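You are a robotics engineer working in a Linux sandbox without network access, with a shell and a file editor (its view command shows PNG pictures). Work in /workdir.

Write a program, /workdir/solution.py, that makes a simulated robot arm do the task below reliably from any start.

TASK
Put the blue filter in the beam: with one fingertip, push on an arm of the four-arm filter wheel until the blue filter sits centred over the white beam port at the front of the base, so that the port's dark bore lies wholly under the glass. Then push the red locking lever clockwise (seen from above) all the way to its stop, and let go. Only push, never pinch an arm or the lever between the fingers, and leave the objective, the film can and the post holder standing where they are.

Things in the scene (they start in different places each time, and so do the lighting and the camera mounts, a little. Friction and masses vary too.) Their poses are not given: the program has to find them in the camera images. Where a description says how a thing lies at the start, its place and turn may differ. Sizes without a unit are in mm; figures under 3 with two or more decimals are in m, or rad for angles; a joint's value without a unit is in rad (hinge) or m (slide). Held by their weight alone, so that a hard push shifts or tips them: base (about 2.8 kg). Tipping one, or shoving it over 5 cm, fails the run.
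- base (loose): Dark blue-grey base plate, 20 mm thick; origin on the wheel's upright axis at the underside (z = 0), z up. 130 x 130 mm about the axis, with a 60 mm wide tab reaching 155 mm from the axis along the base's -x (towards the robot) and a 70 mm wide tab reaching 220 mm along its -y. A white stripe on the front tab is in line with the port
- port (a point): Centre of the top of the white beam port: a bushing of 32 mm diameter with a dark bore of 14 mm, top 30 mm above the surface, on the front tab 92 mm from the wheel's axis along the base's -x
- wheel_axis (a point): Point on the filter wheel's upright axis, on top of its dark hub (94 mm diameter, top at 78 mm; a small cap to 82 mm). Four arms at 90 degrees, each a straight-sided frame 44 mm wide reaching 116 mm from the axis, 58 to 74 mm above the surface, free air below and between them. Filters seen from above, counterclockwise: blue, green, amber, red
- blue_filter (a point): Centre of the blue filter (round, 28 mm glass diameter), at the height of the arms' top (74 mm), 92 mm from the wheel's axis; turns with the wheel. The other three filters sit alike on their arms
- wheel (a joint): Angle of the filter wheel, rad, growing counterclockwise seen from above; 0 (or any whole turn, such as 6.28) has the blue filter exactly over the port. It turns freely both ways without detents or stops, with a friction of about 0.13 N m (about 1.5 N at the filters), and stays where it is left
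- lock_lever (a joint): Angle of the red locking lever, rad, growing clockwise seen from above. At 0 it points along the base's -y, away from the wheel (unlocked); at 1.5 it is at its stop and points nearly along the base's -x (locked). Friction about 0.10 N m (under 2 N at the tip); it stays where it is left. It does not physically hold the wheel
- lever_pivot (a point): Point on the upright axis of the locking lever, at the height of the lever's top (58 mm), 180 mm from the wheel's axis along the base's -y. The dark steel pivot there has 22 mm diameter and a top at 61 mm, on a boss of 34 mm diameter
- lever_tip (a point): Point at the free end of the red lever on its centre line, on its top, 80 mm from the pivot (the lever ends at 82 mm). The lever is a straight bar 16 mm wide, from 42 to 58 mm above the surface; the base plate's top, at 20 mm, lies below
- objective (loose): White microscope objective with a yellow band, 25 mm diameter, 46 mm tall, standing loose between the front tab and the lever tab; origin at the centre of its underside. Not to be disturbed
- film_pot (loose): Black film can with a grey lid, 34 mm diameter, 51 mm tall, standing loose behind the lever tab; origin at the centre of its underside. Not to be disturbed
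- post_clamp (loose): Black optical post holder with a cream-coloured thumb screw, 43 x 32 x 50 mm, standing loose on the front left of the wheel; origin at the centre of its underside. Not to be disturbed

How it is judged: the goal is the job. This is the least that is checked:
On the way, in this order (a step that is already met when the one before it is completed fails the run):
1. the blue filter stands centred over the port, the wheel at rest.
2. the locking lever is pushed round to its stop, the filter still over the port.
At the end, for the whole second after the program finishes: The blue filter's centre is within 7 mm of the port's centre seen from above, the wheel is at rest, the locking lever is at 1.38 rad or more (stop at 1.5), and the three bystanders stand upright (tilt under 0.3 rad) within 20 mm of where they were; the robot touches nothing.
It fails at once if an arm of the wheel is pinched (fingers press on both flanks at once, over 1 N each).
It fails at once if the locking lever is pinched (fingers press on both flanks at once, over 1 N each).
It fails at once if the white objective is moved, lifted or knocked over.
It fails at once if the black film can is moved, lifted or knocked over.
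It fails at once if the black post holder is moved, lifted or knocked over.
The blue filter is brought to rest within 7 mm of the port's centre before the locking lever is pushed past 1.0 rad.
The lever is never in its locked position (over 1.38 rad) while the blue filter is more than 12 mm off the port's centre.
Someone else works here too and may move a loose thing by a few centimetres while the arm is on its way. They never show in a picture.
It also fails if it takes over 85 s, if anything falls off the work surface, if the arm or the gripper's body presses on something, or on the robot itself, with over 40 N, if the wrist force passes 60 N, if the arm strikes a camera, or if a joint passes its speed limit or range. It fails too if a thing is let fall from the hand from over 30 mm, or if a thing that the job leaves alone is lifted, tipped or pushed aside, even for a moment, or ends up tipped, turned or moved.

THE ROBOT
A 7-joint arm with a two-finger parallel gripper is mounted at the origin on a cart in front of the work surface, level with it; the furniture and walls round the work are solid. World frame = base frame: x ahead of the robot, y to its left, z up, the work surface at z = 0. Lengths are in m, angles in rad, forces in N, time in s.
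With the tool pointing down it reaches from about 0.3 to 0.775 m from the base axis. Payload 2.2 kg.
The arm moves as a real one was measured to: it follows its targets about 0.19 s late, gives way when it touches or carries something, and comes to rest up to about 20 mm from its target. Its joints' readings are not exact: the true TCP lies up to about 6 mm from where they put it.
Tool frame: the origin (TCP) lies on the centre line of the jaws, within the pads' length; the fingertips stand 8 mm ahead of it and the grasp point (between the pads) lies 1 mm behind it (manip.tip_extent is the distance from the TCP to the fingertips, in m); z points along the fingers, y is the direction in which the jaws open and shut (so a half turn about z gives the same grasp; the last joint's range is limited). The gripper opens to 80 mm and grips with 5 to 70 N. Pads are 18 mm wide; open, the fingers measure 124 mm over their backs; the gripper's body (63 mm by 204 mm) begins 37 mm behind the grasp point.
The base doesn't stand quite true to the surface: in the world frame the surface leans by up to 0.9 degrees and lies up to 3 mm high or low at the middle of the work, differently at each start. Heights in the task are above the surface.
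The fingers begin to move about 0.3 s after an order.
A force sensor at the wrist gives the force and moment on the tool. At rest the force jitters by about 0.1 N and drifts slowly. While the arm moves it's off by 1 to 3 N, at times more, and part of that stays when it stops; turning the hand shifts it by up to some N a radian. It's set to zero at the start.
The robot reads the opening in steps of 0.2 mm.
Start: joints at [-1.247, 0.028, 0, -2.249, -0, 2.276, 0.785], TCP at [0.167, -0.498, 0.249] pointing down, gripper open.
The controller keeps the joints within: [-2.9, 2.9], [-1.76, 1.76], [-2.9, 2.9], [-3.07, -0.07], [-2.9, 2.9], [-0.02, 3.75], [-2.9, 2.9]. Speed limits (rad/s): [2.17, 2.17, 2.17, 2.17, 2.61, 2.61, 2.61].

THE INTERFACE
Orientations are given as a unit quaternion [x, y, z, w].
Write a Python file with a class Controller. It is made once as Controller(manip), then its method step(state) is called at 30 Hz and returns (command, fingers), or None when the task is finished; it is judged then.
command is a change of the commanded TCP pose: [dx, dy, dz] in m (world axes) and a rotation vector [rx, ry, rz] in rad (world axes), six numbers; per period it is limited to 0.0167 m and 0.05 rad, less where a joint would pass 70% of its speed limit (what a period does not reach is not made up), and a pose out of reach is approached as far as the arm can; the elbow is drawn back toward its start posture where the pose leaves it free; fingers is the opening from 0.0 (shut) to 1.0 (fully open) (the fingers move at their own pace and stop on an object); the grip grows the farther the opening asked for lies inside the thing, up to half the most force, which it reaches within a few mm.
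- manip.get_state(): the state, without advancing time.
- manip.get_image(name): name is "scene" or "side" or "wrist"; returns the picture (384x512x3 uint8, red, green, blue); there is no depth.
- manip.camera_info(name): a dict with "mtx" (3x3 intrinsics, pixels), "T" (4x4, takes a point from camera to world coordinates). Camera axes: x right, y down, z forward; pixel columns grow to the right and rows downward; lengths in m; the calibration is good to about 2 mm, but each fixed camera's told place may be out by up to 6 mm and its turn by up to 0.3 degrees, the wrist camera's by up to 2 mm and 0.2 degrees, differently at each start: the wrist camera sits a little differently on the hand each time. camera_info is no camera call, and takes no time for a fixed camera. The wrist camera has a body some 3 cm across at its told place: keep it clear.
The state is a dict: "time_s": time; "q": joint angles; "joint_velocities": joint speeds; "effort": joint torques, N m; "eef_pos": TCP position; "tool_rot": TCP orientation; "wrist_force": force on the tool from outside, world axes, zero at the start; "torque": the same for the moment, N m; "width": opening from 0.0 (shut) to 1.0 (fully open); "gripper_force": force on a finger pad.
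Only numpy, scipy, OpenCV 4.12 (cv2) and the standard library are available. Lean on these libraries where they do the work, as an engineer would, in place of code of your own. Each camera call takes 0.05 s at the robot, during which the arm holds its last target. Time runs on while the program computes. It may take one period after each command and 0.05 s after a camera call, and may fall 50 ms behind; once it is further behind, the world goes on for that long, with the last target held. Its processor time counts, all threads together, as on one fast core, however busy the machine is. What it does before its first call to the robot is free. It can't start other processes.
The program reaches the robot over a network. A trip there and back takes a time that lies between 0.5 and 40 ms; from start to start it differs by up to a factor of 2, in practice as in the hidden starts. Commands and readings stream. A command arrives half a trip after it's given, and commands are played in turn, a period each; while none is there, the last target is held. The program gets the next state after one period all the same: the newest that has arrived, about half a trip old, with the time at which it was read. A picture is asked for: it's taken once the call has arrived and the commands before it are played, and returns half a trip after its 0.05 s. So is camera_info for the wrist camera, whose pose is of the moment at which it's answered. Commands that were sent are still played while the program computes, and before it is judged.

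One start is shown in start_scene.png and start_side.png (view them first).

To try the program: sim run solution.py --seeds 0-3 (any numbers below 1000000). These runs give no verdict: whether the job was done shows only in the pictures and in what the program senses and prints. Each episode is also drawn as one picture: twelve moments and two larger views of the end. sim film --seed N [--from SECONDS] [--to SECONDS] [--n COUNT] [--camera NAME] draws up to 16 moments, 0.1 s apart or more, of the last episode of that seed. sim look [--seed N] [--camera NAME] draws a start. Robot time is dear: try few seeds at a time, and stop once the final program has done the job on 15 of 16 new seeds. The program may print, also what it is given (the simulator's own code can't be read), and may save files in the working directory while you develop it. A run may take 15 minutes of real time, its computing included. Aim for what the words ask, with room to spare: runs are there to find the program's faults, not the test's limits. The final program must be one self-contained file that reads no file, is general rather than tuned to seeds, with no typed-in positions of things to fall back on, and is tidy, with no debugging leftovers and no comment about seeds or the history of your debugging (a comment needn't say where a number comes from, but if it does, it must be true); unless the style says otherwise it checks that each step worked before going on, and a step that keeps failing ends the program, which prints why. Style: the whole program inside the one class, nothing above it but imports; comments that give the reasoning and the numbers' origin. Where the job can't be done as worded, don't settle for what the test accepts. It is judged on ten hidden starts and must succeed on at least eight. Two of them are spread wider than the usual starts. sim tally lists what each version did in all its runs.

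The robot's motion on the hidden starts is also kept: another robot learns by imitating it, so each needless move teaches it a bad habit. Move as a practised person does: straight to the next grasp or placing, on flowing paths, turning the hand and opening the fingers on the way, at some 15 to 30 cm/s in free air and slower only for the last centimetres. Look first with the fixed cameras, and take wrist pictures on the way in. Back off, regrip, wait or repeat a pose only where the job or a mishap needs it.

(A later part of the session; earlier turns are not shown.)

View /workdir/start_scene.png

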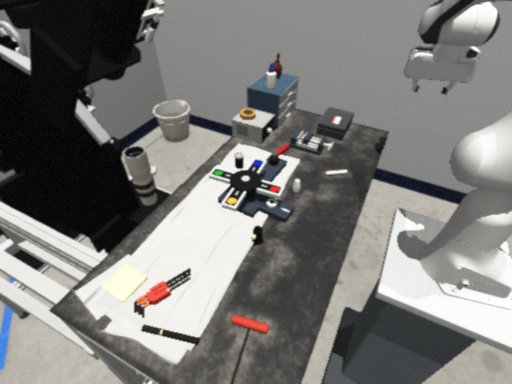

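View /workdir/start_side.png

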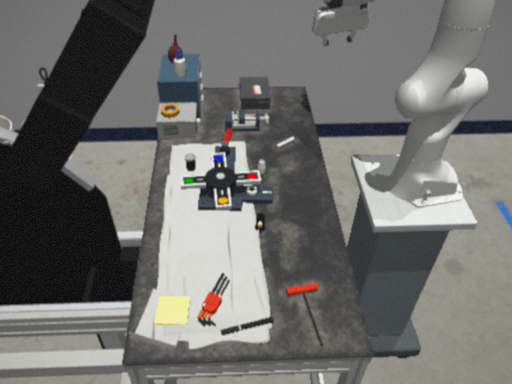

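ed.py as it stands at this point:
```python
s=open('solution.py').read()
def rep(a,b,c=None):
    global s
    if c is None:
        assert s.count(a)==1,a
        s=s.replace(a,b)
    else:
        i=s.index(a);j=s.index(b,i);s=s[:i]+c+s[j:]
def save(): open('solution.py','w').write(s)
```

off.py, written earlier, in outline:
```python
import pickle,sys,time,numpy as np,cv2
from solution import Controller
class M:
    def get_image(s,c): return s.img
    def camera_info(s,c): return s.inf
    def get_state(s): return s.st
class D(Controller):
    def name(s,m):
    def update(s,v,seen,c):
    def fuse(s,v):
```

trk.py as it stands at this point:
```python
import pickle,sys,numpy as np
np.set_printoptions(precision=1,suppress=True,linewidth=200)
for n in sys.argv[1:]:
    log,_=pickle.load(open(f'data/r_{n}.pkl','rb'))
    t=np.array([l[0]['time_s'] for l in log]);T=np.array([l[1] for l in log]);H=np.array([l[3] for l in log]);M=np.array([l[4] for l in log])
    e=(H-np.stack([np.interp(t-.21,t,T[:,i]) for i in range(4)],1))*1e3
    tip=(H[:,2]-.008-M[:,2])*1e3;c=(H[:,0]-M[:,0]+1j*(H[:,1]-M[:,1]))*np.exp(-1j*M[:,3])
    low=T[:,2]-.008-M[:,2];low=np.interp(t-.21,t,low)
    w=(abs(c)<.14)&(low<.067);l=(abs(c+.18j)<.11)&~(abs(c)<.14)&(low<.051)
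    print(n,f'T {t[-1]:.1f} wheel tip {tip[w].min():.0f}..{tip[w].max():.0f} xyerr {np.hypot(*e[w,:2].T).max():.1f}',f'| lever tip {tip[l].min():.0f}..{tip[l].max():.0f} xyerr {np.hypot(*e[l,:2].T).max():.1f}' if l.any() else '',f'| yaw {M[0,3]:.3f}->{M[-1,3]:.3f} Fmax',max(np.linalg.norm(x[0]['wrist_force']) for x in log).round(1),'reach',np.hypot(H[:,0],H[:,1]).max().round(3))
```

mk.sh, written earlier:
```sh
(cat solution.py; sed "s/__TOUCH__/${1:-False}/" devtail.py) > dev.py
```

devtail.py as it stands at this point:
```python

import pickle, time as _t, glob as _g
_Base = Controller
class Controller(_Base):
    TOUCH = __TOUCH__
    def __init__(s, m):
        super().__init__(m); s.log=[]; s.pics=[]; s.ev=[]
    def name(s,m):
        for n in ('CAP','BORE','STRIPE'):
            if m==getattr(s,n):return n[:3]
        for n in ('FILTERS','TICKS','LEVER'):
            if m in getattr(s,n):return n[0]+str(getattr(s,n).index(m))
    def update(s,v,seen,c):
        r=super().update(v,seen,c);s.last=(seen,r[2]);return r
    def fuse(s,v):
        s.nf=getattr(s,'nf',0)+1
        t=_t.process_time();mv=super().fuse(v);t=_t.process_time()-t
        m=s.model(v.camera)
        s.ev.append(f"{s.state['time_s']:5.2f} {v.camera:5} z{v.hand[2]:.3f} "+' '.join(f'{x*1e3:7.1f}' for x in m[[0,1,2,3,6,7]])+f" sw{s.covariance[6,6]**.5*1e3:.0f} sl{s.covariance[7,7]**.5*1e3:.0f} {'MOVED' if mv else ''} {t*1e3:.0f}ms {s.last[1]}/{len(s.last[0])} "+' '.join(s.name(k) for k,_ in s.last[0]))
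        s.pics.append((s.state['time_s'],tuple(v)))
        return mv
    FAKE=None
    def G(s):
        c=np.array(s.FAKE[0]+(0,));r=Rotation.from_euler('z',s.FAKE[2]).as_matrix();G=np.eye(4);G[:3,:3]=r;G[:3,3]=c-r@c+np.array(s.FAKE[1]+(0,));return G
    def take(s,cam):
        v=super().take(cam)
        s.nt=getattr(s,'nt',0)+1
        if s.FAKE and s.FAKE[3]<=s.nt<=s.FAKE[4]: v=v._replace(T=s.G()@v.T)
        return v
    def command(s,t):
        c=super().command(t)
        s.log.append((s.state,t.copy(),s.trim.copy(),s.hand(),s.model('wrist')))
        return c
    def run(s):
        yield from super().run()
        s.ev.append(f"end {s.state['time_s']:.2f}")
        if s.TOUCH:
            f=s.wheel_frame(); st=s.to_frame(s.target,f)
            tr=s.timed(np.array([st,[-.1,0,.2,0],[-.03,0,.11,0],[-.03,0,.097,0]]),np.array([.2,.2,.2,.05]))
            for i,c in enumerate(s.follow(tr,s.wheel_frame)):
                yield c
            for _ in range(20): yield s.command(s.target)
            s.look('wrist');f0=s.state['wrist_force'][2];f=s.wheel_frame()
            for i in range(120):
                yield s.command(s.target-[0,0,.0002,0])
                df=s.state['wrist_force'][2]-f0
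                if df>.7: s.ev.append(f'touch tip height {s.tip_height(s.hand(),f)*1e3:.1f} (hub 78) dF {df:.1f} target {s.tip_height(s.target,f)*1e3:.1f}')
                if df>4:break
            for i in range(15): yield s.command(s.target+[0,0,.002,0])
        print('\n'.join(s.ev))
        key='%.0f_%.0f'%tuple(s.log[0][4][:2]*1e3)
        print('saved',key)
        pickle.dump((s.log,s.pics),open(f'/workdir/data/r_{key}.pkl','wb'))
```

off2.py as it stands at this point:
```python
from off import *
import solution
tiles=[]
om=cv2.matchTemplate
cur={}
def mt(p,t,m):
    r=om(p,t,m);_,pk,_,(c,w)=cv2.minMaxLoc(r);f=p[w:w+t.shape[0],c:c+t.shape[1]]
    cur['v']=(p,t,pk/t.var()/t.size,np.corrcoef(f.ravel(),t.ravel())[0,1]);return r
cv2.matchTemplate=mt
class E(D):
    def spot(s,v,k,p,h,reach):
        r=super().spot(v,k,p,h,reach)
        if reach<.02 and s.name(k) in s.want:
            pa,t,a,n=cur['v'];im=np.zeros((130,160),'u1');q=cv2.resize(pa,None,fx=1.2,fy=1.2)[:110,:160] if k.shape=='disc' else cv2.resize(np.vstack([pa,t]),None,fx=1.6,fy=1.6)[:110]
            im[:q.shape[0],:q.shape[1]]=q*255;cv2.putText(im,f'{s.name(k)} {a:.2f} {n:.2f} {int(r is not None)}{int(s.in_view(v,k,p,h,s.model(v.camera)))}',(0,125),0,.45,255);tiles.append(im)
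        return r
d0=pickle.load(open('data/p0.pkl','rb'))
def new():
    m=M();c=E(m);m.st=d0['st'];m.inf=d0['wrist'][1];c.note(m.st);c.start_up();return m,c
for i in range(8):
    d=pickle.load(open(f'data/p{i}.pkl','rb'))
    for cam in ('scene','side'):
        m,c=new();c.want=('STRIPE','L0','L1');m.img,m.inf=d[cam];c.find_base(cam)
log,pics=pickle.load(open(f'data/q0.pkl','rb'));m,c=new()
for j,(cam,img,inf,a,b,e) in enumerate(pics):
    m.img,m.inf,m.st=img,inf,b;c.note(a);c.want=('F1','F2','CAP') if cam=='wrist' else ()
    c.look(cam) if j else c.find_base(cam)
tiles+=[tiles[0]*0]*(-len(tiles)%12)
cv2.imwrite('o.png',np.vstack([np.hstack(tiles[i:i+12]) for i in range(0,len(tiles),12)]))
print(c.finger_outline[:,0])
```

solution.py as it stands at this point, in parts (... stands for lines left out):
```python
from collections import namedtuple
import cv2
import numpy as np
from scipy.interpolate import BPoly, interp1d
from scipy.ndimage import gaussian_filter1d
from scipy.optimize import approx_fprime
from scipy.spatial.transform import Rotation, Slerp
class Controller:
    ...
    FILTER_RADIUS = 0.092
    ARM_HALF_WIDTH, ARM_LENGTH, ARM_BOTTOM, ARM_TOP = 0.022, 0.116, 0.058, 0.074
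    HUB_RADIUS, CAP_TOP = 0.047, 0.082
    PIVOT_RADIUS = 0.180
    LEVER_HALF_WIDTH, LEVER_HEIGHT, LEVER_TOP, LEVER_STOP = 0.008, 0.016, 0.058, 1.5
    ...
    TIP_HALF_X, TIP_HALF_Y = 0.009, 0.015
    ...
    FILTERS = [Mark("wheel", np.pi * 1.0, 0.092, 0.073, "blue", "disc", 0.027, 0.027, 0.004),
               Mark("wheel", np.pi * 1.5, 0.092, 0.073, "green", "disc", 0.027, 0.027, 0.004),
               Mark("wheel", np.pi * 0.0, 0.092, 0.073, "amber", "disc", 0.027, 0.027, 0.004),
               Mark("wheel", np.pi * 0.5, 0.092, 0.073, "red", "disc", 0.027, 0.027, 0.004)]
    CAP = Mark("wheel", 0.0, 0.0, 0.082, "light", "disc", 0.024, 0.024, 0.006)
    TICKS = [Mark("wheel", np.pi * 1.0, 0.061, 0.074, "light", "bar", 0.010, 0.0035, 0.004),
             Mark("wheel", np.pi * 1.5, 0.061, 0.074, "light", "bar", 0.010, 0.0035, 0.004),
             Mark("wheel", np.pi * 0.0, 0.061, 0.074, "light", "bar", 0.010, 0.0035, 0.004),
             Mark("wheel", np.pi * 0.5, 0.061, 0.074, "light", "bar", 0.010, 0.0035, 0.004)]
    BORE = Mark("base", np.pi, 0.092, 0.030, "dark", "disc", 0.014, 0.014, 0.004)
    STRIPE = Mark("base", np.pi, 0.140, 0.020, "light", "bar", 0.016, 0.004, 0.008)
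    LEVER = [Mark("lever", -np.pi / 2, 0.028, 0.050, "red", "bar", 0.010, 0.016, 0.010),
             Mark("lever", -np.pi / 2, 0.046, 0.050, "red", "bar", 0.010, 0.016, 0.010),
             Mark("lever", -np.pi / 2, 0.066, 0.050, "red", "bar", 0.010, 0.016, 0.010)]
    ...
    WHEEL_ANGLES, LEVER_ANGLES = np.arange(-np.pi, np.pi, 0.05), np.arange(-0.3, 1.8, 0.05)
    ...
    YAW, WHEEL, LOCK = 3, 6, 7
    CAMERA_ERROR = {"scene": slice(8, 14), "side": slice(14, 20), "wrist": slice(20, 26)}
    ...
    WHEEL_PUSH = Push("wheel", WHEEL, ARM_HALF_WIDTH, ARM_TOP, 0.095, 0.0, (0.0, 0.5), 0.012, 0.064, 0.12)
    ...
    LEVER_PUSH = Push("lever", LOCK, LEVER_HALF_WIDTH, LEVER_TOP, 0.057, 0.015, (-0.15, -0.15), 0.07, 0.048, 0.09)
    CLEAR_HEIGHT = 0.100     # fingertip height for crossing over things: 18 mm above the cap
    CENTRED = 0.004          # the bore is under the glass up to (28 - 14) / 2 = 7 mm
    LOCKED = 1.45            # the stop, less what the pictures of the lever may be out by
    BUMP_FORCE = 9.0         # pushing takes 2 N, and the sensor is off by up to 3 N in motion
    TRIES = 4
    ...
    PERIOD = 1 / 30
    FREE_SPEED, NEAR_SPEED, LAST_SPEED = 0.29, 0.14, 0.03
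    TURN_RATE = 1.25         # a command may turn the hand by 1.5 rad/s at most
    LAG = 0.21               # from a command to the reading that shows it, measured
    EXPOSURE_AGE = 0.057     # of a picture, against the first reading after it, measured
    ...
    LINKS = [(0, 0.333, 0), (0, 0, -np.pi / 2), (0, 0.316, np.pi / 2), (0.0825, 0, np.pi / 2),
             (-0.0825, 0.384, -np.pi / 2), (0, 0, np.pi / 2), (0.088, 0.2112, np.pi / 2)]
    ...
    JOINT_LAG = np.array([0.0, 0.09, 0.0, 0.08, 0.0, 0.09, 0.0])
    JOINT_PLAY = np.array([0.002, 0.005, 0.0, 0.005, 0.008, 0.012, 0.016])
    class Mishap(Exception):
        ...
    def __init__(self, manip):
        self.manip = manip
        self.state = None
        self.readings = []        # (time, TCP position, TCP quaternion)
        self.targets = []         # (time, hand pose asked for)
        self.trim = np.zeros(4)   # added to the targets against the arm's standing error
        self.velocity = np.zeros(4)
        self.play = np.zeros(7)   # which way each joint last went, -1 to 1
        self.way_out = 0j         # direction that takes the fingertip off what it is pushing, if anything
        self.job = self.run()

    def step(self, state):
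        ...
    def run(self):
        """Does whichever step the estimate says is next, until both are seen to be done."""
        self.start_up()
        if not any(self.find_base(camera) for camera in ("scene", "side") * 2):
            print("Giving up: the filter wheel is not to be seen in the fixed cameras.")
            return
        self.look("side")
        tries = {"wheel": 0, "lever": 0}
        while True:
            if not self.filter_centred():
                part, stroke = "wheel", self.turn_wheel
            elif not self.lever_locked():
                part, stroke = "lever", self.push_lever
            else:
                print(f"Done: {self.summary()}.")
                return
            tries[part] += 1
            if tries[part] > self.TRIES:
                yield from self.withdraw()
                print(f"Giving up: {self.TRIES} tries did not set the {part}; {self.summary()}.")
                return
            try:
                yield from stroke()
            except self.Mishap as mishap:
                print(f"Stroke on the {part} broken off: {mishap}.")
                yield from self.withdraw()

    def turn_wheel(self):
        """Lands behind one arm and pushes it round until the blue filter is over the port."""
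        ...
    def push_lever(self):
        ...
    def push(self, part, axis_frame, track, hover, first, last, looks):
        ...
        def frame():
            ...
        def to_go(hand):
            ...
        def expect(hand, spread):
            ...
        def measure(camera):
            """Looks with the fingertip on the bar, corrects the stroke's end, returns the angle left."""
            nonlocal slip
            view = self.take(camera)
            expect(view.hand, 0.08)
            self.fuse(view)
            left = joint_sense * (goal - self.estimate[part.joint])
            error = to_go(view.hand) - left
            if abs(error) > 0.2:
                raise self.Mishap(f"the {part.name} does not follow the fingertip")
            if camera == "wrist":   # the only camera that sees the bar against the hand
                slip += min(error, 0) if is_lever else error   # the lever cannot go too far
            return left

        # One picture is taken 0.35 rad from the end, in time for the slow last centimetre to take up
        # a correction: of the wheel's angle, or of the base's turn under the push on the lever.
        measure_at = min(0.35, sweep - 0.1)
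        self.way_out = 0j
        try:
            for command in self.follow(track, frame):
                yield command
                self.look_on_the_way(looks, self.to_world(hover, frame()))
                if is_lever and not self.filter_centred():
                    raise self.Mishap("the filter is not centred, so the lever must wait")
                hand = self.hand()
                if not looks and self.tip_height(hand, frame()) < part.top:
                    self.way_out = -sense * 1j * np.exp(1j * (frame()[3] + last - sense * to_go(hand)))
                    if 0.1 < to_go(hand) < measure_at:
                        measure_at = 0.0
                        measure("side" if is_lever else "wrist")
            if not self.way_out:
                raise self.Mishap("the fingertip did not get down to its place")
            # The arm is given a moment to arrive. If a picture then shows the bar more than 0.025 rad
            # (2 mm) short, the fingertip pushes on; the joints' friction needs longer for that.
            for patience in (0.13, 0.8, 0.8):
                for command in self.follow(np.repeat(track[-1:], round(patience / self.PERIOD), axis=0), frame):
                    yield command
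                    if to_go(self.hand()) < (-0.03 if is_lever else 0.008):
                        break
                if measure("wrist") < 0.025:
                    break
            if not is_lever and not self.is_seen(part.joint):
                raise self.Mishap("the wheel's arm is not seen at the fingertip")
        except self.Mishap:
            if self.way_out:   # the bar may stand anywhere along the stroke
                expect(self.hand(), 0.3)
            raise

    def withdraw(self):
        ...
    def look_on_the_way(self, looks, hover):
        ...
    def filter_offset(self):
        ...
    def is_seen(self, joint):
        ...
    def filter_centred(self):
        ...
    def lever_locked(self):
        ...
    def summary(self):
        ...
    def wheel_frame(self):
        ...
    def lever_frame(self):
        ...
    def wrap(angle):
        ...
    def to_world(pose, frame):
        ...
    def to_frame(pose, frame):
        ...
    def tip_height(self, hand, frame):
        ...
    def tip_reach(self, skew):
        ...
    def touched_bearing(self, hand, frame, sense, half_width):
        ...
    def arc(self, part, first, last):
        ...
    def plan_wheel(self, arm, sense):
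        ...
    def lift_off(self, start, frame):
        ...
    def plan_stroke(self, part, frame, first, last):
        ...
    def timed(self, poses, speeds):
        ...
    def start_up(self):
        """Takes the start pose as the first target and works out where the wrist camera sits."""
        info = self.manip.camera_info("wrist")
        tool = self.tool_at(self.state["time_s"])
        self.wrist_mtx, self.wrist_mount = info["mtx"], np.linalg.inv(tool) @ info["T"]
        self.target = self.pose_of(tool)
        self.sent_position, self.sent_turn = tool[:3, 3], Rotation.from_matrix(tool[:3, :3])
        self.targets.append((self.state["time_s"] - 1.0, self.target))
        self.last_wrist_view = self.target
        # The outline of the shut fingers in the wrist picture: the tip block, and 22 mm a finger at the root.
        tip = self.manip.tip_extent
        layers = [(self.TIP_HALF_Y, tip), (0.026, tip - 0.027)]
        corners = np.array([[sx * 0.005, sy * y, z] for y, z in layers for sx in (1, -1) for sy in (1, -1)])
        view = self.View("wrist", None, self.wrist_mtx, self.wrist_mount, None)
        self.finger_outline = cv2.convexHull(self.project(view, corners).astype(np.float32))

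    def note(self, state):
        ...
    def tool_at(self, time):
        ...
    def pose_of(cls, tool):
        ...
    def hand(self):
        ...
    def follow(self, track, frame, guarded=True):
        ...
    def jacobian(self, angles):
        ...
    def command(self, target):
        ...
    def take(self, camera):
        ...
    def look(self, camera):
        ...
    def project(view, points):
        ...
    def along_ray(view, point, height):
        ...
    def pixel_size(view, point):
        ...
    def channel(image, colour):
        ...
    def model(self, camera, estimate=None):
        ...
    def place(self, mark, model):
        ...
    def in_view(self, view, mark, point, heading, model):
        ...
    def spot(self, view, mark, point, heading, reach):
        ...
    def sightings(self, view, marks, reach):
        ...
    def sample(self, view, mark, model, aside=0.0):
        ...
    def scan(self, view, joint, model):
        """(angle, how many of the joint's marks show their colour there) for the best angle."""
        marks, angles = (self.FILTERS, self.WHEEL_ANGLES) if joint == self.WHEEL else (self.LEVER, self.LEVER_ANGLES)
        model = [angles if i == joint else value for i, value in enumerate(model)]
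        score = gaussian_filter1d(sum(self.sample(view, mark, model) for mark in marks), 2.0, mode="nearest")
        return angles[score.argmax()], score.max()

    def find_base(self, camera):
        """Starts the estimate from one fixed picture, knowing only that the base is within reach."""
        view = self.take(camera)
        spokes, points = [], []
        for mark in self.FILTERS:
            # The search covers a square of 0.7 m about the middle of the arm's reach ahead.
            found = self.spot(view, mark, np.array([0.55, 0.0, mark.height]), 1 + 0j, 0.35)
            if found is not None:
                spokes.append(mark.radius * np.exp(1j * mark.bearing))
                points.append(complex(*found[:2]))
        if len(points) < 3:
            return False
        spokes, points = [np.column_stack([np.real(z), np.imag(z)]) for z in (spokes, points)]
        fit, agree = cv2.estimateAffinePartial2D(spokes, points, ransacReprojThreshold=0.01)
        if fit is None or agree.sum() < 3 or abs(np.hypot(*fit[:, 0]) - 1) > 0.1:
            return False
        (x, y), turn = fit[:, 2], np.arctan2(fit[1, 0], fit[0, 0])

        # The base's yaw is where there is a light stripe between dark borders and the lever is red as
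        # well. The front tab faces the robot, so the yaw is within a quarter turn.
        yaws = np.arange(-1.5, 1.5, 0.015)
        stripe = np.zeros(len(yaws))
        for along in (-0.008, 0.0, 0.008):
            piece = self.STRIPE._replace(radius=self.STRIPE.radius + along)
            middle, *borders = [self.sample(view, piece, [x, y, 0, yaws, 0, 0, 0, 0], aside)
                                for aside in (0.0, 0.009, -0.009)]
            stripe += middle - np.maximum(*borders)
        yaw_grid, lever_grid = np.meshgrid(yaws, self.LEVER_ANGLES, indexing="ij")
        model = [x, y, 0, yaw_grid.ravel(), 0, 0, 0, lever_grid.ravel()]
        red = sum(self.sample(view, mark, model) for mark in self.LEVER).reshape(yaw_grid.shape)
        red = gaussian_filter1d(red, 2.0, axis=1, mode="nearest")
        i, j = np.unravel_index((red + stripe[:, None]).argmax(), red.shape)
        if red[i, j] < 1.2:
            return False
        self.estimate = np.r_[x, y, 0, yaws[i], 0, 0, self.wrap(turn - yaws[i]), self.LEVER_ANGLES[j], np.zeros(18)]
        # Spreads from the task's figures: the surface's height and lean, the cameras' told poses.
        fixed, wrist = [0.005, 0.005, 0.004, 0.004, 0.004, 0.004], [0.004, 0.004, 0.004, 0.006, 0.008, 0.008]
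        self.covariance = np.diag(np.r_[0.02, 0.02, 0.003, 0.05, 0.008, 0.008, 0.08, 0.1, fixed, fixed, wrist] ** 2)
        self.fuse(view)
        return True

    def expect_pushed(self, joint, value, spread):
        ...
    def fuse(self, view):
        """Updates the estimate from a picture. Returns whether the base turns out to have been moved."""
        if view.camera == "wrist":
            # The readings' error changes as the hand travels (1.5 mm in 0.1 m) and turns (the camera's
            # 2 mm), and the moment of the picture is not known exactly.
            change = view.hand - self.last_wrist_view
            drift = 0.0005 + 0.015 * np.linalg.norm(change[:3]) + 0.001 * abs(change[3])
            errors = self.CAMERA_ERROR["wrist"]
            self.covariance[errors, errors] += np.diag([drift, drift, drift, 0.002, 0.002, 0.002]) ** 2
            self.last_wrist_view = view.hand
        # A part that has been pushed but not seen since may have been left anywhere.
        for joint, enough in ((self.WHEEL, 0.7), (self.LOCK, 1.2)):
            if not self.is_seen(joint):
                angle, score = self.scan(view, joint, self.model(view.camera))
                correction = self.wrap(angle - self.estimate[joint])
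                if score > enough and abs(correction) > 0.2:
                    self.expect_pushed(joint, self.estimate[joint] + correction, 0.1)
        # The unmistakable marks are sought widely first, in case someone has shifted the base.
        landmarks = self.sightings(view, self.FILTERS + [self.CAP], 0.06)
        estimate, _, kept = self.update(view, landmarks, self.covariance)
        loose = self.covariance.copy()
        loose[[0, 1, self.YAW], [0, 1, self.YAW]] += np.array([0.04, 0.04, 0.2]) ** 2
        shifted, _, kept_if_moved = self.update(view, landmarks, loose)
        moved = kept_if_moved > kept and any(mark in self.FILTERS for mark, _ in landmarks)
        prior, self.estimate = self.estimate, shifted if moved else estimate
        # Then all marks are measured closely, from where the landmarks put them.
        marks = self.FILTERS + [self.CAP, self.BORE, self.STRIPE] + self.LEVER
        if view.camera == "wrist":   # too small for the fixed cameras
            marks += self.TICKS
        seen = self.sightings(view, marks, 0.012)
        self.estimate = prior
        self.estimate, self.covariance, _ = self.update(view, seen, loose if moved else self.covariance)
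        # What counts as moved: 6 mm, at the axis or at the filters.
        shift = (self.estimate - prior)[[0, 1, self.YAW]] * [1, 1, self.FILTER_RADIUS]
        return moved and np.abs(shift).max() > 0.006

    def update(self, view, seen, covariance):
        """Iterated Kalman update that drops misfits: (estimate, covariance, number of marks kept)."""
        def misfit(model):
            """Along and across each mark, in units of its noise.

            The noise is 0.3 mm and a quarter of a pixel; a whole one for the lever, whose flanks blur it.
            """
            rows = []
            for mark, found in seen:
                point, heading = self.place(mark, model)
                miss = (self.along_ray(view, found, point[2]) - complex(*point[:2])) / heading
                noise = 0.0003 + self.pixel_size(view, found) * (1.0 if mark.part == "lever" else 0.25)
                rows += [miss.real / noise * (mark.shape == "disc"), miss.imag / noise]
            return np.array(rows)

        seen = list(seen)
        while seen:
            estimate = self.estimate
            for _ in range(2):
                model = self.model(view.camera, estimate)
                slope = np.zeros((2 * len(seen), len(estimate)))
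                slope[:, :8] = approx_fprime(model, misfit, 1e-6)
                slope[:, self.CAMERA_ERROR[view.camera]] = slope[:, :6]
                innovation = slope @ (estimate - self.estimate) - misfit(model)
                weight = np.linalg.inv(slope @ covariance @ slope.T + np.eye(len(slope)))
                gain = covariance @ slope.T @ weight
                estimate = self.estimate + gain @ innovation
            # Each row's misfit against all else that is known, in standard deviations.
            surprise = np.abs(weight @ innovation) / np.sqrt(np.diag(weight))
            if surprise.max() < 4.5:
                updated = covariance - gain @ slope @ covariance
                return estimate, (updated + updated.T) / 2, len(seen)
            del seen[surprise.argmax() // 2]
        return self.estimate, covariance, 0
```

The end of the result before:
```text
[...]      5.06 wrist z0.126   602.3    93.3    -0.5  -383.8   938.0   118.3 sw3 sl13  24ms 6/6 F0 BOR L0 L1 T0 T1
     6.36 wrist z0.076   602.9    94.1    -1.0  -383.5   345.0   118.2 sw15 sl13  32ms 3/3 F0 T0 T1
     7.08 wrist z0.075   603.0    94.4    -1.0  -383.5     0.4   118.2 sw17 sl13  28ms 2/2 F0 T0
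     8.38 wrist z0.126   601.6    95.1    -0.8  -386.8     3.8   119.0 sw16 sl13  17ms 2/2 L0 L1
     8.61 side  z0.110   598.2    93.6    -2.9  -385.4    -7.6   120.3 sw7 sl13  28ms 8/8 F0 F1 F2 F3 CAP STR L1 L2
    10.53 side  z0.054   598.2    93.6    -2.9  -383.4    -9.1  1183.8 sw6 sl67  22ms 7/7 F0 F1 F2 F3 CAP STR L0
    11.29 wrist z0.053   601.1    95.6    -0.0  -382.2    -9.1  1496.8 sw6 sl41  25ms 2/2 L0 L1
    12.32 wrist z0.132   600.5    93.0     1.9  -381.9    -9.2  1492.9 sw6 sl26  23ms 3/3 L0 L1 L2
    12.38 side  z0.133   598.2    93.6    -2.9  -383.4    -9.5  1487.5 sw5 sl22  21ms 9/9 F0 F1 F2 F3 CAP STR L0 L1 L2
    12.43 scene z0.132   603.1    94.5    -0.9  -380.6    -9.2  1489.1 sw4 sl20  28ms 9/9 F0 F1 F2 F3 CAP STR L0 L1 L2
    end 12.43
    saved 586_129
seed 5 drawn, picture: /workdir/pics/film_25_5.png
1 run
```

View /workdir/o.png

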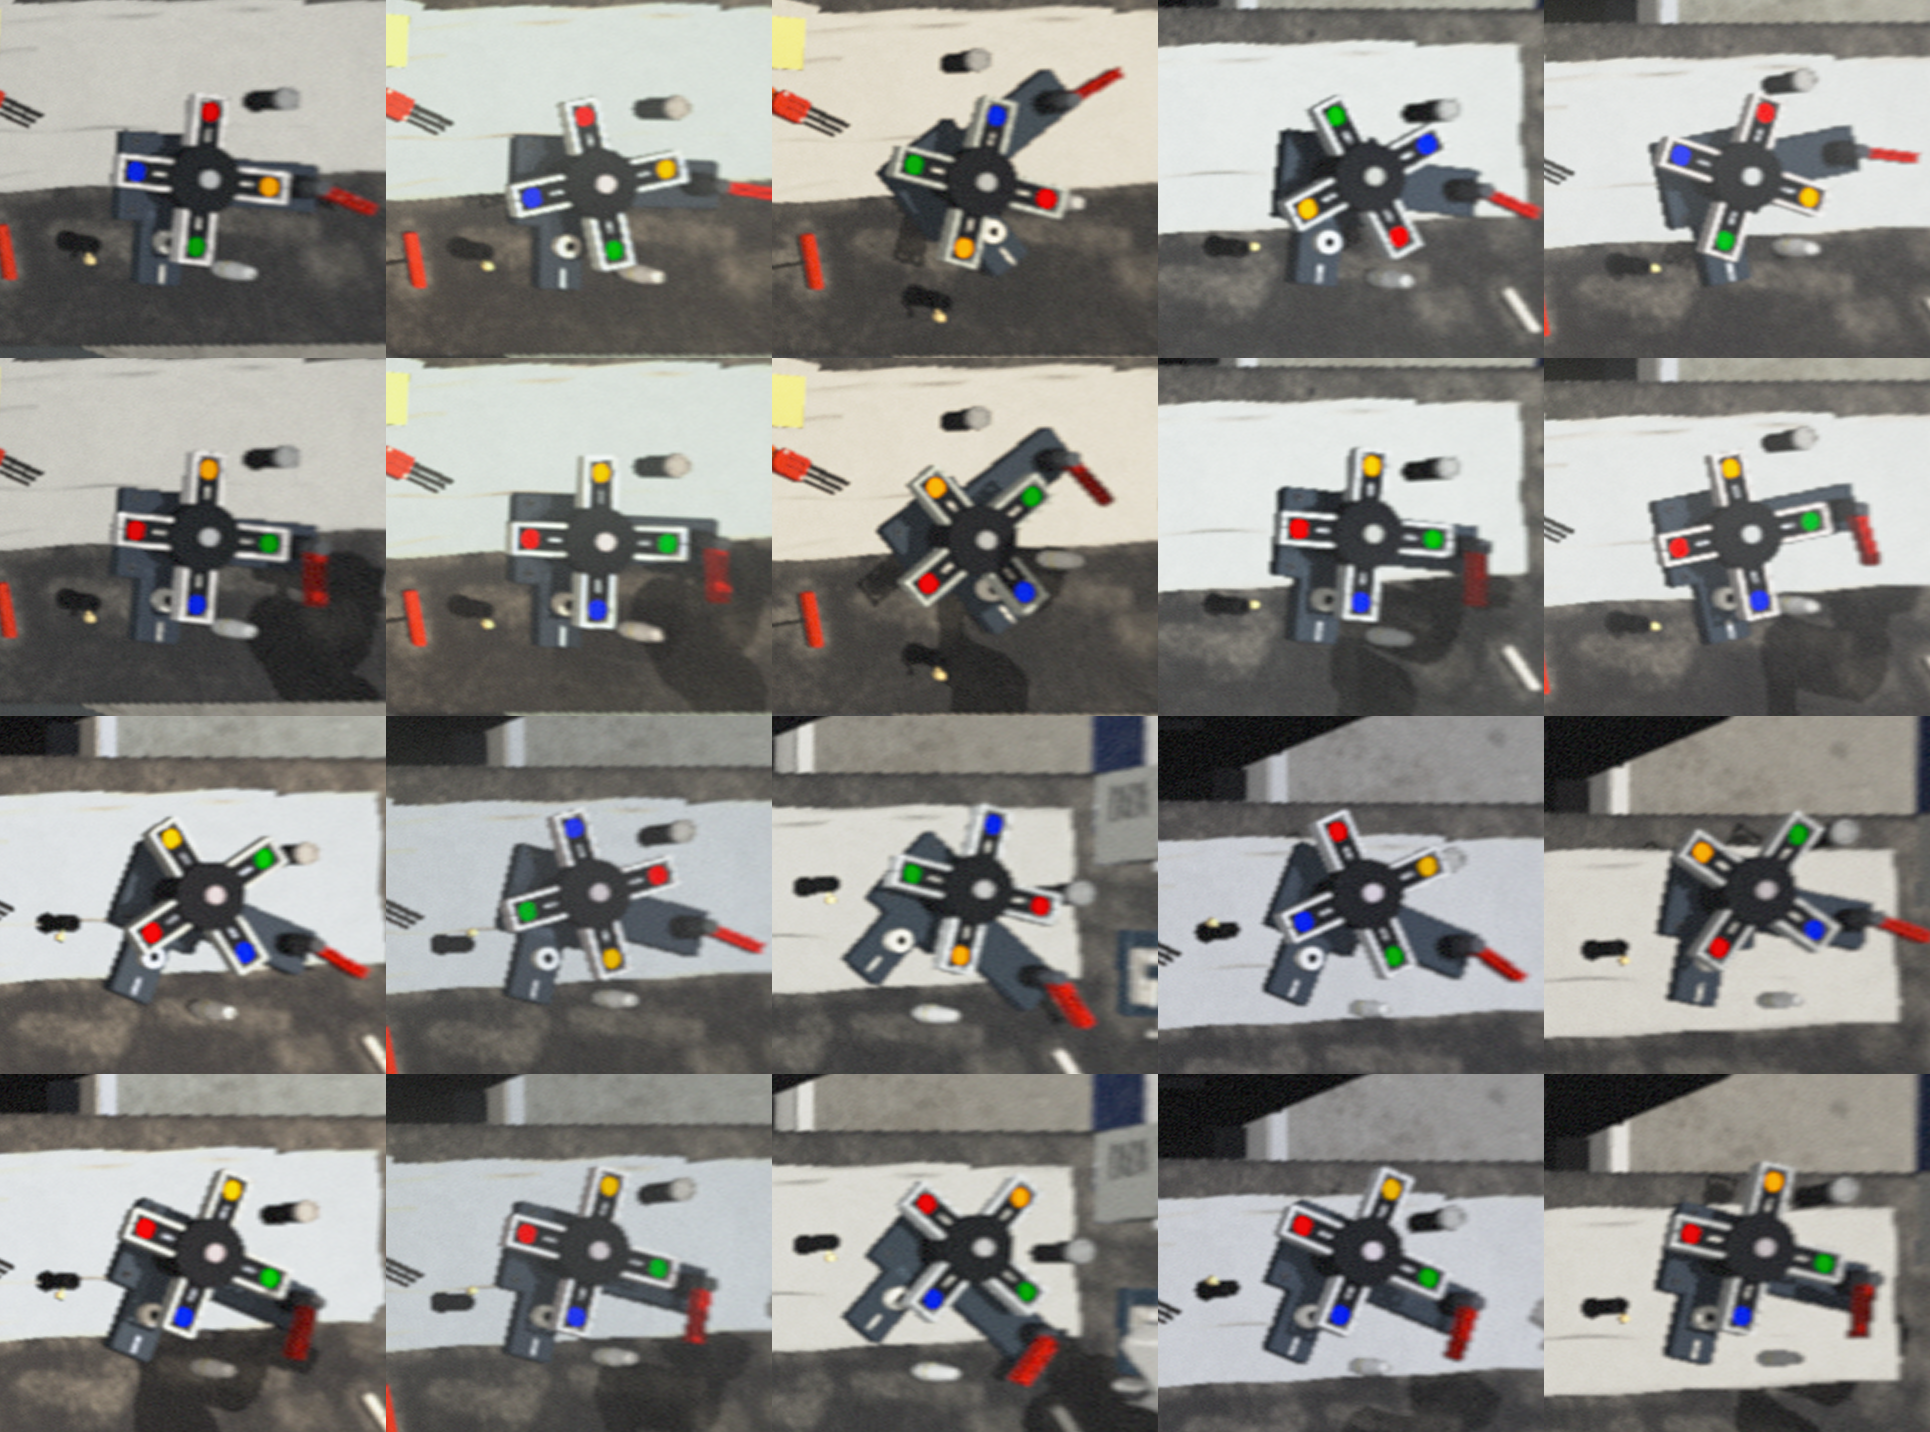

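```bash
cd /workdir; python3 - <<'E'
from ed import *
rep('''        if not any(self.find_base(camera)''','''        tries = {''','''        if not self.locate():
            print("Giving up: the filter wheel is not to be seen in the fixed cameras.")
            return
''')
rep('''                yield from self.withdraw()

    def turn_wheel''','''                yield from self.withdraw()
                if not (self.is_seen(self.WHEEL) and self.is_seen(self.LOCK)):
                    self.locate()

    def turn_wheel''')
rep('''    def find_base(self, camera):''','''    def locate(self):
        """Starts the estimate afresh from both fixed cameras. Returns whether that worked."""
        for first, second in (("scene", "side"), ("side", "scene")) * 2:
            if self.find_base(first):
                self.look(second)
                return True
        return False

    def find_base(self, camera):''')
rep('''                expect(self.hand(), 0.3)
''','''                expect(self.hand(), 0.3)
            else:              # or have been nudged on landing
                self.expect_pushed(part.joint, self.estimate[part.joint], 0.06)
''')
save()
s=open('devtail.py').read()
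s=s.replace('''    def command(s,t):''','''    def push_lever(s):
        if s.FAKE and s.FAKE[3]>1 and not getattr(s,'did',0):
            s.did=1;s.estimate[:2]=(s.G()@np.r_[s.estimate[:2],0,1])[:2];s.estimate[3]+=s.FAKE[2]
        yield from super().push_lever()
    def command(s,t):''')
open('devtail.py','w').write(s)
E
cat > pl.py <<'E'
from off import *
d0=pickle.load(open('data/p0.pkl','rb'))
m=M();c=Controller(m);m.st=d0['st'];m.inf=d0['wrist'][1];c.note(m.st);c.start_up()
rng=np.random.default_rng(0);R=[]
t=time.process_time()
for i in range(600):
    c.estimate=np.zeros(26);c.estimate[[0,1,3,6]]=rng.uniform([.42,-.08,-1.1,-3.14],[.73,.25,1.1,3.14])
    cost,tr,h,f,l=min((c.plan_wheel(a,s) for a in range(4) for s in (1,-1)),key=lambda p:p[0])
    w=c.to_world(tr,c.wheel_frame());r=np.hypot(w[:,0],w[:,1]);j=np.arctan2(w[:,1],w[:,0])+.785-w[:,3]
    v=np.linalg.norm(np.diff(w[:,:3],axis=0),axis=1).max()*30
    R.append([r.max(),r.min(),abs(j).max(),abs(l-f),len(tr)/30,v,w[:,3].min(),w[:,3].max()])
print((time.process_time()-t)/600)
np.set_printoptions(precision=2);print(np.percentile(R,[0,2,50,98,100],axis=0))
E
python3 pl.py
fake(){ sh mk.sh; sed -i "s/    FAKE=None/    FAKE=$2/" dev.py; sim run dev.py --seeds $1 | cut -c1-130; }
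fake 9 "((.58,.13),(-.03,.025),-.15,1,3)"
fake 6 "((.66,.11),(-.035,.015),-.12,8,9)"
```

```text
0.005428362169999999
[[ 0.52  0.28  0.78  0.01  3.47  0.19 -1.76 -0.37]
 [ 0.52  0.31  0.78  0.11  3.7   0.23 -1.48  0.  ]
 [ 0.61  0.41  1.24  1.61  5.23  0.29 -1.24  1.3 ]
 [ 0.77  0.5   2.51  3.34  7.2   0.29 -1.24  2.56]
 [ 0.8   0.51  2.65  3.84  7.9   0.29 -1.24  3.29]]
seed 9: ran (18.29 s)
  peaks (forces smoothed over 0.04 s; joint_speed as a share of its limit): {'wrist_N': 4.7, 'joint_speed': 0.47}
  printed:
    Stroke on the wheel broken off: the wheel's arm is not seen at the fingertip.
    Done: blue filter 0.9 mm from the port's centre, lever at 1.49 rad.
     0.07 scene z0.246   541.2   154.5    -4.3    61.2 -2100.5   338.3 sw9 sl51  32ms 9/9 F0 F1 F2 F3 CAP STR L0 L1 L2
     0.12 side  z0.246   547.6   159.8    -8.1    64.8 -2101.0   355.2 sw7 sl39  19ms 8/8 F0 F1 F2 F3 CAP STR L1 L2
     2.59 side  z0.227   547.5   158.8    -9.2    64.5 -2100.8   358.1 sw6 sl33  28ms 8/8 F0 F1 F2 F3 CAP STR L1 L2
     3.23 wrist z0.175   584.4   114.7    31.8    70.6 -2104.7   372.3 sw6 sl33  32ms 2/4 F1 BOR STR T1
     3.59 wrist z0.141   584.4   114.7    31.8    70.6 -2104.7   372.3 sw6 sl33  17ms 0/0 
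     5.92 wrist z0.106   585.6   114.5    32.1    70.7  -289.2   371.8 sw59 sl33  20ms 1/1 T1
     6.66 wrist z0.103   585.6   114.5    32.1    70.7    -6.8   371.8 sw80 sl33  26ms 0/0 
     7.56 wrist z0.163   585.6   114.5    32.1    70.7    -4.1   371.8 sw300 sl33  23ms 0/0 
     7.62 side  z0.165   577.1   132.6    -9.9   419.3 -2304.2   369.2 sw90 sl32 MOVED 29ms 5/5 F0 F1 F2 F3 CAP
     7.67 scene z0.164   571.9   127.4    -5.4   415.8 -2304.3   367.1 sw90 sl32  22ms 5/5 F0 F1 F2 F3 CAP
     7.73 scene z0.163   571.3   128.2    -4.3   210.9 -2100.3   338.1 sw9 sl65  28ms 8/8 F0 F1 F2 F3 CAP STR L0 L1
     7.79 side  z0.161   576.9   134.4    -8.2   214.9 -2101.0   360.1 sw7 sl43  28ms 8/8 F0 F1 F2 F3 CAP STR L1 L2
     7.88 side  z0.160   576.9   133.4    -9.2   214.9 -2100.9   362.9 sw6 sl36  26ms 8/8 F0 F1 F2 F3 CAP STR L1 L2
     7.97 wrist z0.160   579.3   123.0     2.0   212.9 -2099.1   335.8 sw5 sl26  32ms 7/7 F2 BOR STR L0 L1 L2 T2
     8.57 wrist z0.142   579.6   123.4     1.0   208.7 -2094.8   319.3 sw3 sl22  37ms 6/6 F1 F2 BOR STR T1 T2
    10.93 wrist z0.071   578.8   122.9     0.3   208.6  -335.8   319.1 sw18 sl22  24ms 2/2 F2 T2
    11.65 wrist z0.071   578.8   123.2     0.6   208.6    12.6   319.1 sw18 sl22  35ms 2/2 F2 T2
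    13.18 wrist z0.125   576.9   123.2     1.8   206.9    13.2   318.0 sw18 sl19  27ms 3/3 L0 L1 L2
    13.53 side  z0.115   577.0   131.5   -11.0   210.7     9.7   319.4 sw8 sl19  21ms 6/6 F0 F1 F2 F3 CAP STR
    15.26 side  z0.061   577.0   131.5   -11.0   212.1     8.7  1120.9 sw6 sl51  27ms 8/8 F0 F1 F2 F3 CAP STR L0 L1
    15.88 wrist z0.060   576.1   124.6     3.0   211.7     8.6  1512.3 sw6 sl42  26ms 2/2 L0 L1
    16.88 wrist z0.133   576.8   122.3     5.2   212.3     8.5  1505.9 sw6 sl27  18ms 3/3 L0 L1 L2
    16.93 side  z0.134   577.0   131.5   -11.2   212.4     9.0  1501.3 sw5 sl25  27ms 7/7 F0 F1 F2 F3 CAP STR L0
    16.99 scene z0.134   571.7   127.8    -4.9   208.9     9.3  1492.1 sw5 sl22  23ms 9/9 F0 F1 F2 F3 CAP STR L0 L1 L2
    end 16.99
    saved 544_157
seed 9 drawn, picture: /workdir/pics/film_26_9.png
1 run
seed 6: ran (15.69 s)
  peaks (forces smoothed over 0.04 s; joint_speed as a share of its limit): {'wrist_N': 6.32, 'joint_speed': 0.53}
  printed:
    Stroke on the lever broken off: the lever does not follow the fingertip.
    Done: blue filter 0.2 mm from the port's centre, lever at 1.49 rad.
     0.07 scene z0.246   667.1   108.6    -0.0  -374.2  -772.9   198.0 sw9 sl53  20ms 9/9 F0 F1 F2 F3 CAP STR L0 L1 L2
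     0.12 side  z0.246   662.0   111.0    -1.2  -375.1  -775.2   269.2 sw6 sl46  26ms 10/10 F0 F1 F2 F3 CAP BOR STR L0 L1 L2
     2.36 side  z0.227   661.9   111.1    -1.1  -376.4  -774.9   252.2 sw5 sl36  31ms 10/10 F0 F1 F2 F3 CAP BOR STR L0 L1 L2
     2.99 wrist z0.178   666.3   107.1     6.6  -376.0  -774.3   250.6 sw5 sl36  30ms 4/4 F1 BOR STR T1
     3.22 wrist z0.146   665.7   106.6     5.7  -377.4  -770.7   240.7 sw3 sl34  37ms 5/5 F1 BOR STR T0 T1
     4.51 wrist z0.080   664.6   108.3     4.4  -373.5  -313.0   238.4 sw14 sl34  30ms 3/3 F1 BOR T1
     5.20 wrist z0.080   664.5   107.6     5.0  -373.6    -7.2   238.3 sw17 sl34  26ms 2/2 F1 T1
     6.26 wrist z0.131   629.2   122.3     4.9  -494.8    -5.2   231.2 sw13 sl24  28ms 3/3 L0 L1 L2
     6.45 side  z0.120   626.9   125.3    -1.4  -499.5    -2.7   227.7 sw7 sl22  26ms 9/9 F0 F1 F2 F3 CAP STR L0 L1 L2
     8.24 side  z0.062   661.8   110.8    -1.5  -379.5    -2.4  1181.5 sw6 sl80 MOVED 33ms 6/6 F0 F1 F2 F3 CAP STR
     9.28 wrist z0.137   664.2   107.5     4.9  -376.8    -2.4  1475.2 sw6 sl300  23ms 0/0 
     9.33 side  z0.137   661.8   110.8    -1.5  -379.7    -2.2   213.6 sw5 sl44  26ms 9/9 F0 F1 F2 F3 CAP STR L0 L1 L2
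     9.39 scene z0.135   666.4   109.4     1.1  -376.6    -1.8   208.3 sw4 sl39  29ms 8/8 F0 F1 F2 F3 CAP STR L0 L1
    10.26 wrist z0.133   663.3   108.2     5.2  -376.2    -2.1   219.2 sw4 sl24  25ms 3/3 L0 L1 L2
    10.62 side  z0.120   661.9   110.6    -1.7  -379.4    -2.0   220.6 sw4 sl22  27ms 9/9 F0 F1 F2 F3 CAP STR L0 L1 L2
    12.49 side  z0.062   661.9   110.5    -1.8  -379.5    -2.0  1204.1 sw4 sl80  26ms 6/6 F0 F1 F2 F3 CAP STR
    13.25 wrist z0.061   663.9   108.8     5.6  -376.5    -2.1  1495.4 sw4 sl41  23ms 2/2 L0 L1
    14.28 wrist z0.138   663.4   106.9     6.8  -376.3    -2.1  1493.7 sw4 sl26  24ms 3/3 L0 L1 L2
    14.33 side  z0.139   661.9   110.6    -1.7  -380.2    -2.0  1488.1 sw3 sl22  23ms 9/9 F0 F1 F2 F3 CAP STR L0 L1 L2
    14.39 scene z0.137   666.4   109.5     1.2  -376.6    -1.9  1487.8 sw3 sl20  32ms 9/9 F0 F1 F2 F3 CAP STR L0 L1 L2
    end 14.39
    saved 664_110
seed 6 drawn, picture: /workdir/pics/film_27_6.png
1 run
```

```bash
cd /workdir; python3 - <<'E'
from ed import *
rep("        self.last_wrist_view = self.target\n","")
rep("        self.job = self.run()\n","        self.last_wrist_view = None\n        self.job = self.run()\n")
rep('''        if view.camera == "wrist":
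            # The readings' error''','''        # A part that has been pushed''','''        if view.camera == "wrist":
            # The readings' error changes as the hand travels (1.5 mm in 0.1 m) and turns (the camera's
            # 2 mm), and the moment of the picture is not known exactly.
            change = np.zeros(4) if self.last_wrist_view is None else view.hand - self.last_wrist_view
            drift = 0.0007 + 0.015 * np.linalg.norm(change[:3]) + 0.001 * abs(change[3])
            errors = self.CAMERA_ERROR["wrist"]
            self.covariance[errors, errors] += np.diag([drift, drift, drift, 0.002, 0.002, 0.002]) ** 2
            self.last_wrist_view = view.hand
''')
rep("estimate, _, kept = self.update","estimate, _, misfit_if_still = self.update")
rep("shifted, _, kept_if_moved = self.update","shifted, _, misfit_if_moved = self.update")
rep('''        moved = kept_if_moved > kept and any(''','''        # A shift is believed if it fits far better (3.5 standard deviations) and a filter bears it out.
        moved = misfit_if_still > misfit_if_moved + 3.5 ** 2 and any(''')
rep('''"""Iterated Kalman update that drops misfits: (estimate, covariance, number of marks kept)."""''','''"""Iterated Kalman update that drops stray marks: (estimate, covariance, chi-square)."""''')
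rep("        seen = list(seen)\n","        seen, limit, dropped = list(seen), 4.5, 0\n")
rep("surprise.max() < 4.5","surprise.max() < limit")
rep("(updated + updated.T) / 2, len(seen)","(updated + updated.T) / 2, innovation @ weight @ innovation + dropped * limit ** 2")
rep('''        return self.estimate, covariance, 0''','''            dropped += 1
        return self.estimate, covariance, dropped * limit ** 2''')
save()
s=open('devtail.py').read()
s=s.replace("s.last=(seen,r[2]);return r","s.last=(seen,r[2]);s.chi=(getattr(s,'chi',[])+[round(float(r[2]))])[-3:];return r").replace("{s.last[1]}/{len(s.last[0])}","{s.chi}")
open('devtail.py','w').write(s)
E
fake(){ sh mk.sh; sed -i "s/    FAKE=None/    FAKE=$2/" dev.py; sim run dev.py --seeds $1 | cut -c1-140; }
fake 9 "((.58,.13),(-.03,.025),-.15,1,3)"
fake 8 "((.5,.16),(-.018,0),0.,1,3)"; python3 trk.py 544_157
```

```text
seed 9: ran (12.97 s)
  peaks (forces smoothed over 0.04 s; joint_speed as a share of its limit): {'wrist_N': 4.92, 'joint_speed': 0.45}
  printed:
    Done: blue filter 0.4 mm from the port's centre, lever at 1.50 rad.
     0.07 scene z0.246   541.2   154.5    -4.3    61.2 -2100.5   338.3 sw9 sl51  23ms [3, 3, 3] F0 F1 F2 F3 CAP STR L0 L1 L2
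     0.12 side  z0.246   547.6   159.8    -8.1    64.8 -2101.0   355.2 sw7 sl39  20ms [6, 4, 6] F0 F1 F2 F3 CAP STR L1 L2
     2.59 side  z0.227   547.5   158.8    -9.2    64.5 -2100.8   358.1 sw6 sl33  27ms [1, 1, 2] F0 F1 F2 F3 CAP STR L1 L2
     3.23 wrist z0.175   579.9   126.4    -1.9   210.2 -2101.2   359.0 sw5 sl32 MOVED 28ms [20, 2, 2] F1 BOR STR T1
     3.59 wrist z0.126   580.3   125.0    -0.7   208.4 -2100.3   356.4 sw5 sl32  26ms [1, 0, 1] F1 T1
     5.92 wrist z0.074   578.0   124.0     0.6   209.2  -316.5   356.6 sw17 sl32  28ms [0, 0, 0] F1 BOR T1
     6.72 wrist z0.072   578.1   123.7     0.9   209.3   -10.3   356.8 sw19 sl32  26ms [0, 0, 0] F1 T1
     7.86 wrist z0.129   577.9   123.7     0.9   209.1    -9.8   354.5 sw15 sl28  28ms [0, 0, 0] L0 L1
     8.06 side  z0.109   577.1   132.3   -10.2   213.7    -4.9   351.6 sw8 sl27  21ms [3, 1, 3] F0 F1 F2 F3 CAP STR
     9.79 side  z0.058   577.1   132.3   -10.3   214.9    -5.2  1114.1 sw6 sl52  30ms [1, 1, 2] F0 F1 F2 F3 CAP STR L0 L1
    10.53 wrist z0.056   577.2   125.7     2.0   211.6    -5.5  1524.7 sw6 sl41  22ms [0, 0, 0] L0 L1
    11.56 wrist z0.132   578.0   123.2     2.9   212.1    -5.6  1516.5 sw6 sl27  35ms [0, 0, 2] L0 L1 L2
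    11.61 side  z0.132   577.1   132.2   -10.4   215.3    -5.3  1511.0 sw5 sl25  23ms [1, 1, 2] F0 F1 F2 F3 CAP STR L0
    11.67 scene z0.131   571.5   128.2    -4.7   210.4    -4.4  1497.7 sw5 sl22  28ms [3, 1, 4] F0 F1 F2 F3 CAP STR L0 L1 L2
    end 11.67
    saved 544_157
seed 9 drawn, picture: /workdir/pics/film_28_9.png
1 run
seed 8: ran (12.22 s, 0.06 s of it while the program computed)
  peaks (forces smoothed over 0.04 s; joint_speed as a share of its limit): {'wrist_N': 7.16, 'joint_speed': 0.5}
  printed:
    Done: blue filter 1.3 mm from the port's centre, lever at 1.49 rad.
     0.07 scene z0.246   486.3   164.3    -0.8    -5.5 -1352.1   181.1 sw8 sl48  28ms [1, 1, 3] F0 F1 F2 F3 CAP BOR STR L0 L1 L2
     0.18 side  z0.246   479.1   157.9     2.6    -8.0 -1351.1   184.9 sw6 sl38  32ms [3, 1, 4] F0 F1 F2 F3 CAP STR L0 L1 L2
     2.41 side  z0.230   479.1   157.8     2.5    -9.2 -1350.6   184.1 sw5 sl33  23ms [1, 1, 1] F0 F1 F2 F3 CAP STR L0 L1 L2
     3.00 wrist z0.185   502.2   166.5     0.5    11.9 -1350.6   184.1 sw5 sl33 MOVED 34ms [14, 0, 0] F1 T1
     3.33 wrist z0.138   502.9   166.5     1.5   -14.7 -1346.6   171.7 sw5 sl31  31ms [0, 0, 3] F1 STR T1
     5.02 wrist z0.077   501.2   166.2     1.1   -13.1  -338.2   169.9 sw19 sl31  34ms [0, 0, 0] F1 BOR T1
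     5.81 wrist z0.073   501.2   165.5     1.7   -12.7    -7.4   170.3 sw20 sl31  31ms [0, 0, 0] F1 T1
     6.93 wrist z0.133   501.3   165.5     1.7   -11.5    -8.8   165.3 sw15 sl28  17ms [0, 0, 0] L0 L1
     7.16 side  z0.114   497.1   158.2     2.9   -11.2   -13.4   168.3 sw8 sl26  27ms [1, 1, 2] F0 F1 F2 F3 CAP STR L1 L2
     9.02 side  z0.059   497.1   158.3     3.0    -9.6   -14.5  1150.9 sw6 sl51  30ms [1, 1, 2] F0 F1 F2 F3 CAP STR L0 L1
     9.78 wrist z0.059   501.2   166.8     2.5    -8.7   -14.6  1501.3 sw6 sl41  19ms [0, 0, 0] L0 L1
    10.80 wrist z0.136   501.4   164.8     3.3    -8.4   -14.7  1500.7 sw6 sl27  33ms [0, 0, 1] L0 L1 L2
    10.86 side  z0.137   497.2   158.3     2.9    -9.1   -15.0  1489.6 sw5 sl22  22ms [1, 1, 2] F0 F1 F2 F3 CAP STR L0 L1 L2
    10.92 scene z0.136   504.1   165.1    -0.1    -9.3   -14.6  1485.5 sw5 sl20  24ms [1, 1, 2] F0 F1 F2 F3 CAP STR L0 L1 L2
    end 10.92
    saved 483_161
seed 8 drawn, picture: /workdir/pics/film_29_8.png
1 run
544_157 T 11.5 wheel tip 62..67 xyerr 7.6 | lever tip 46..51 xyerr 9.1 | yaw 0.064->0.212 Fmax 5.0 reach 0.667
```

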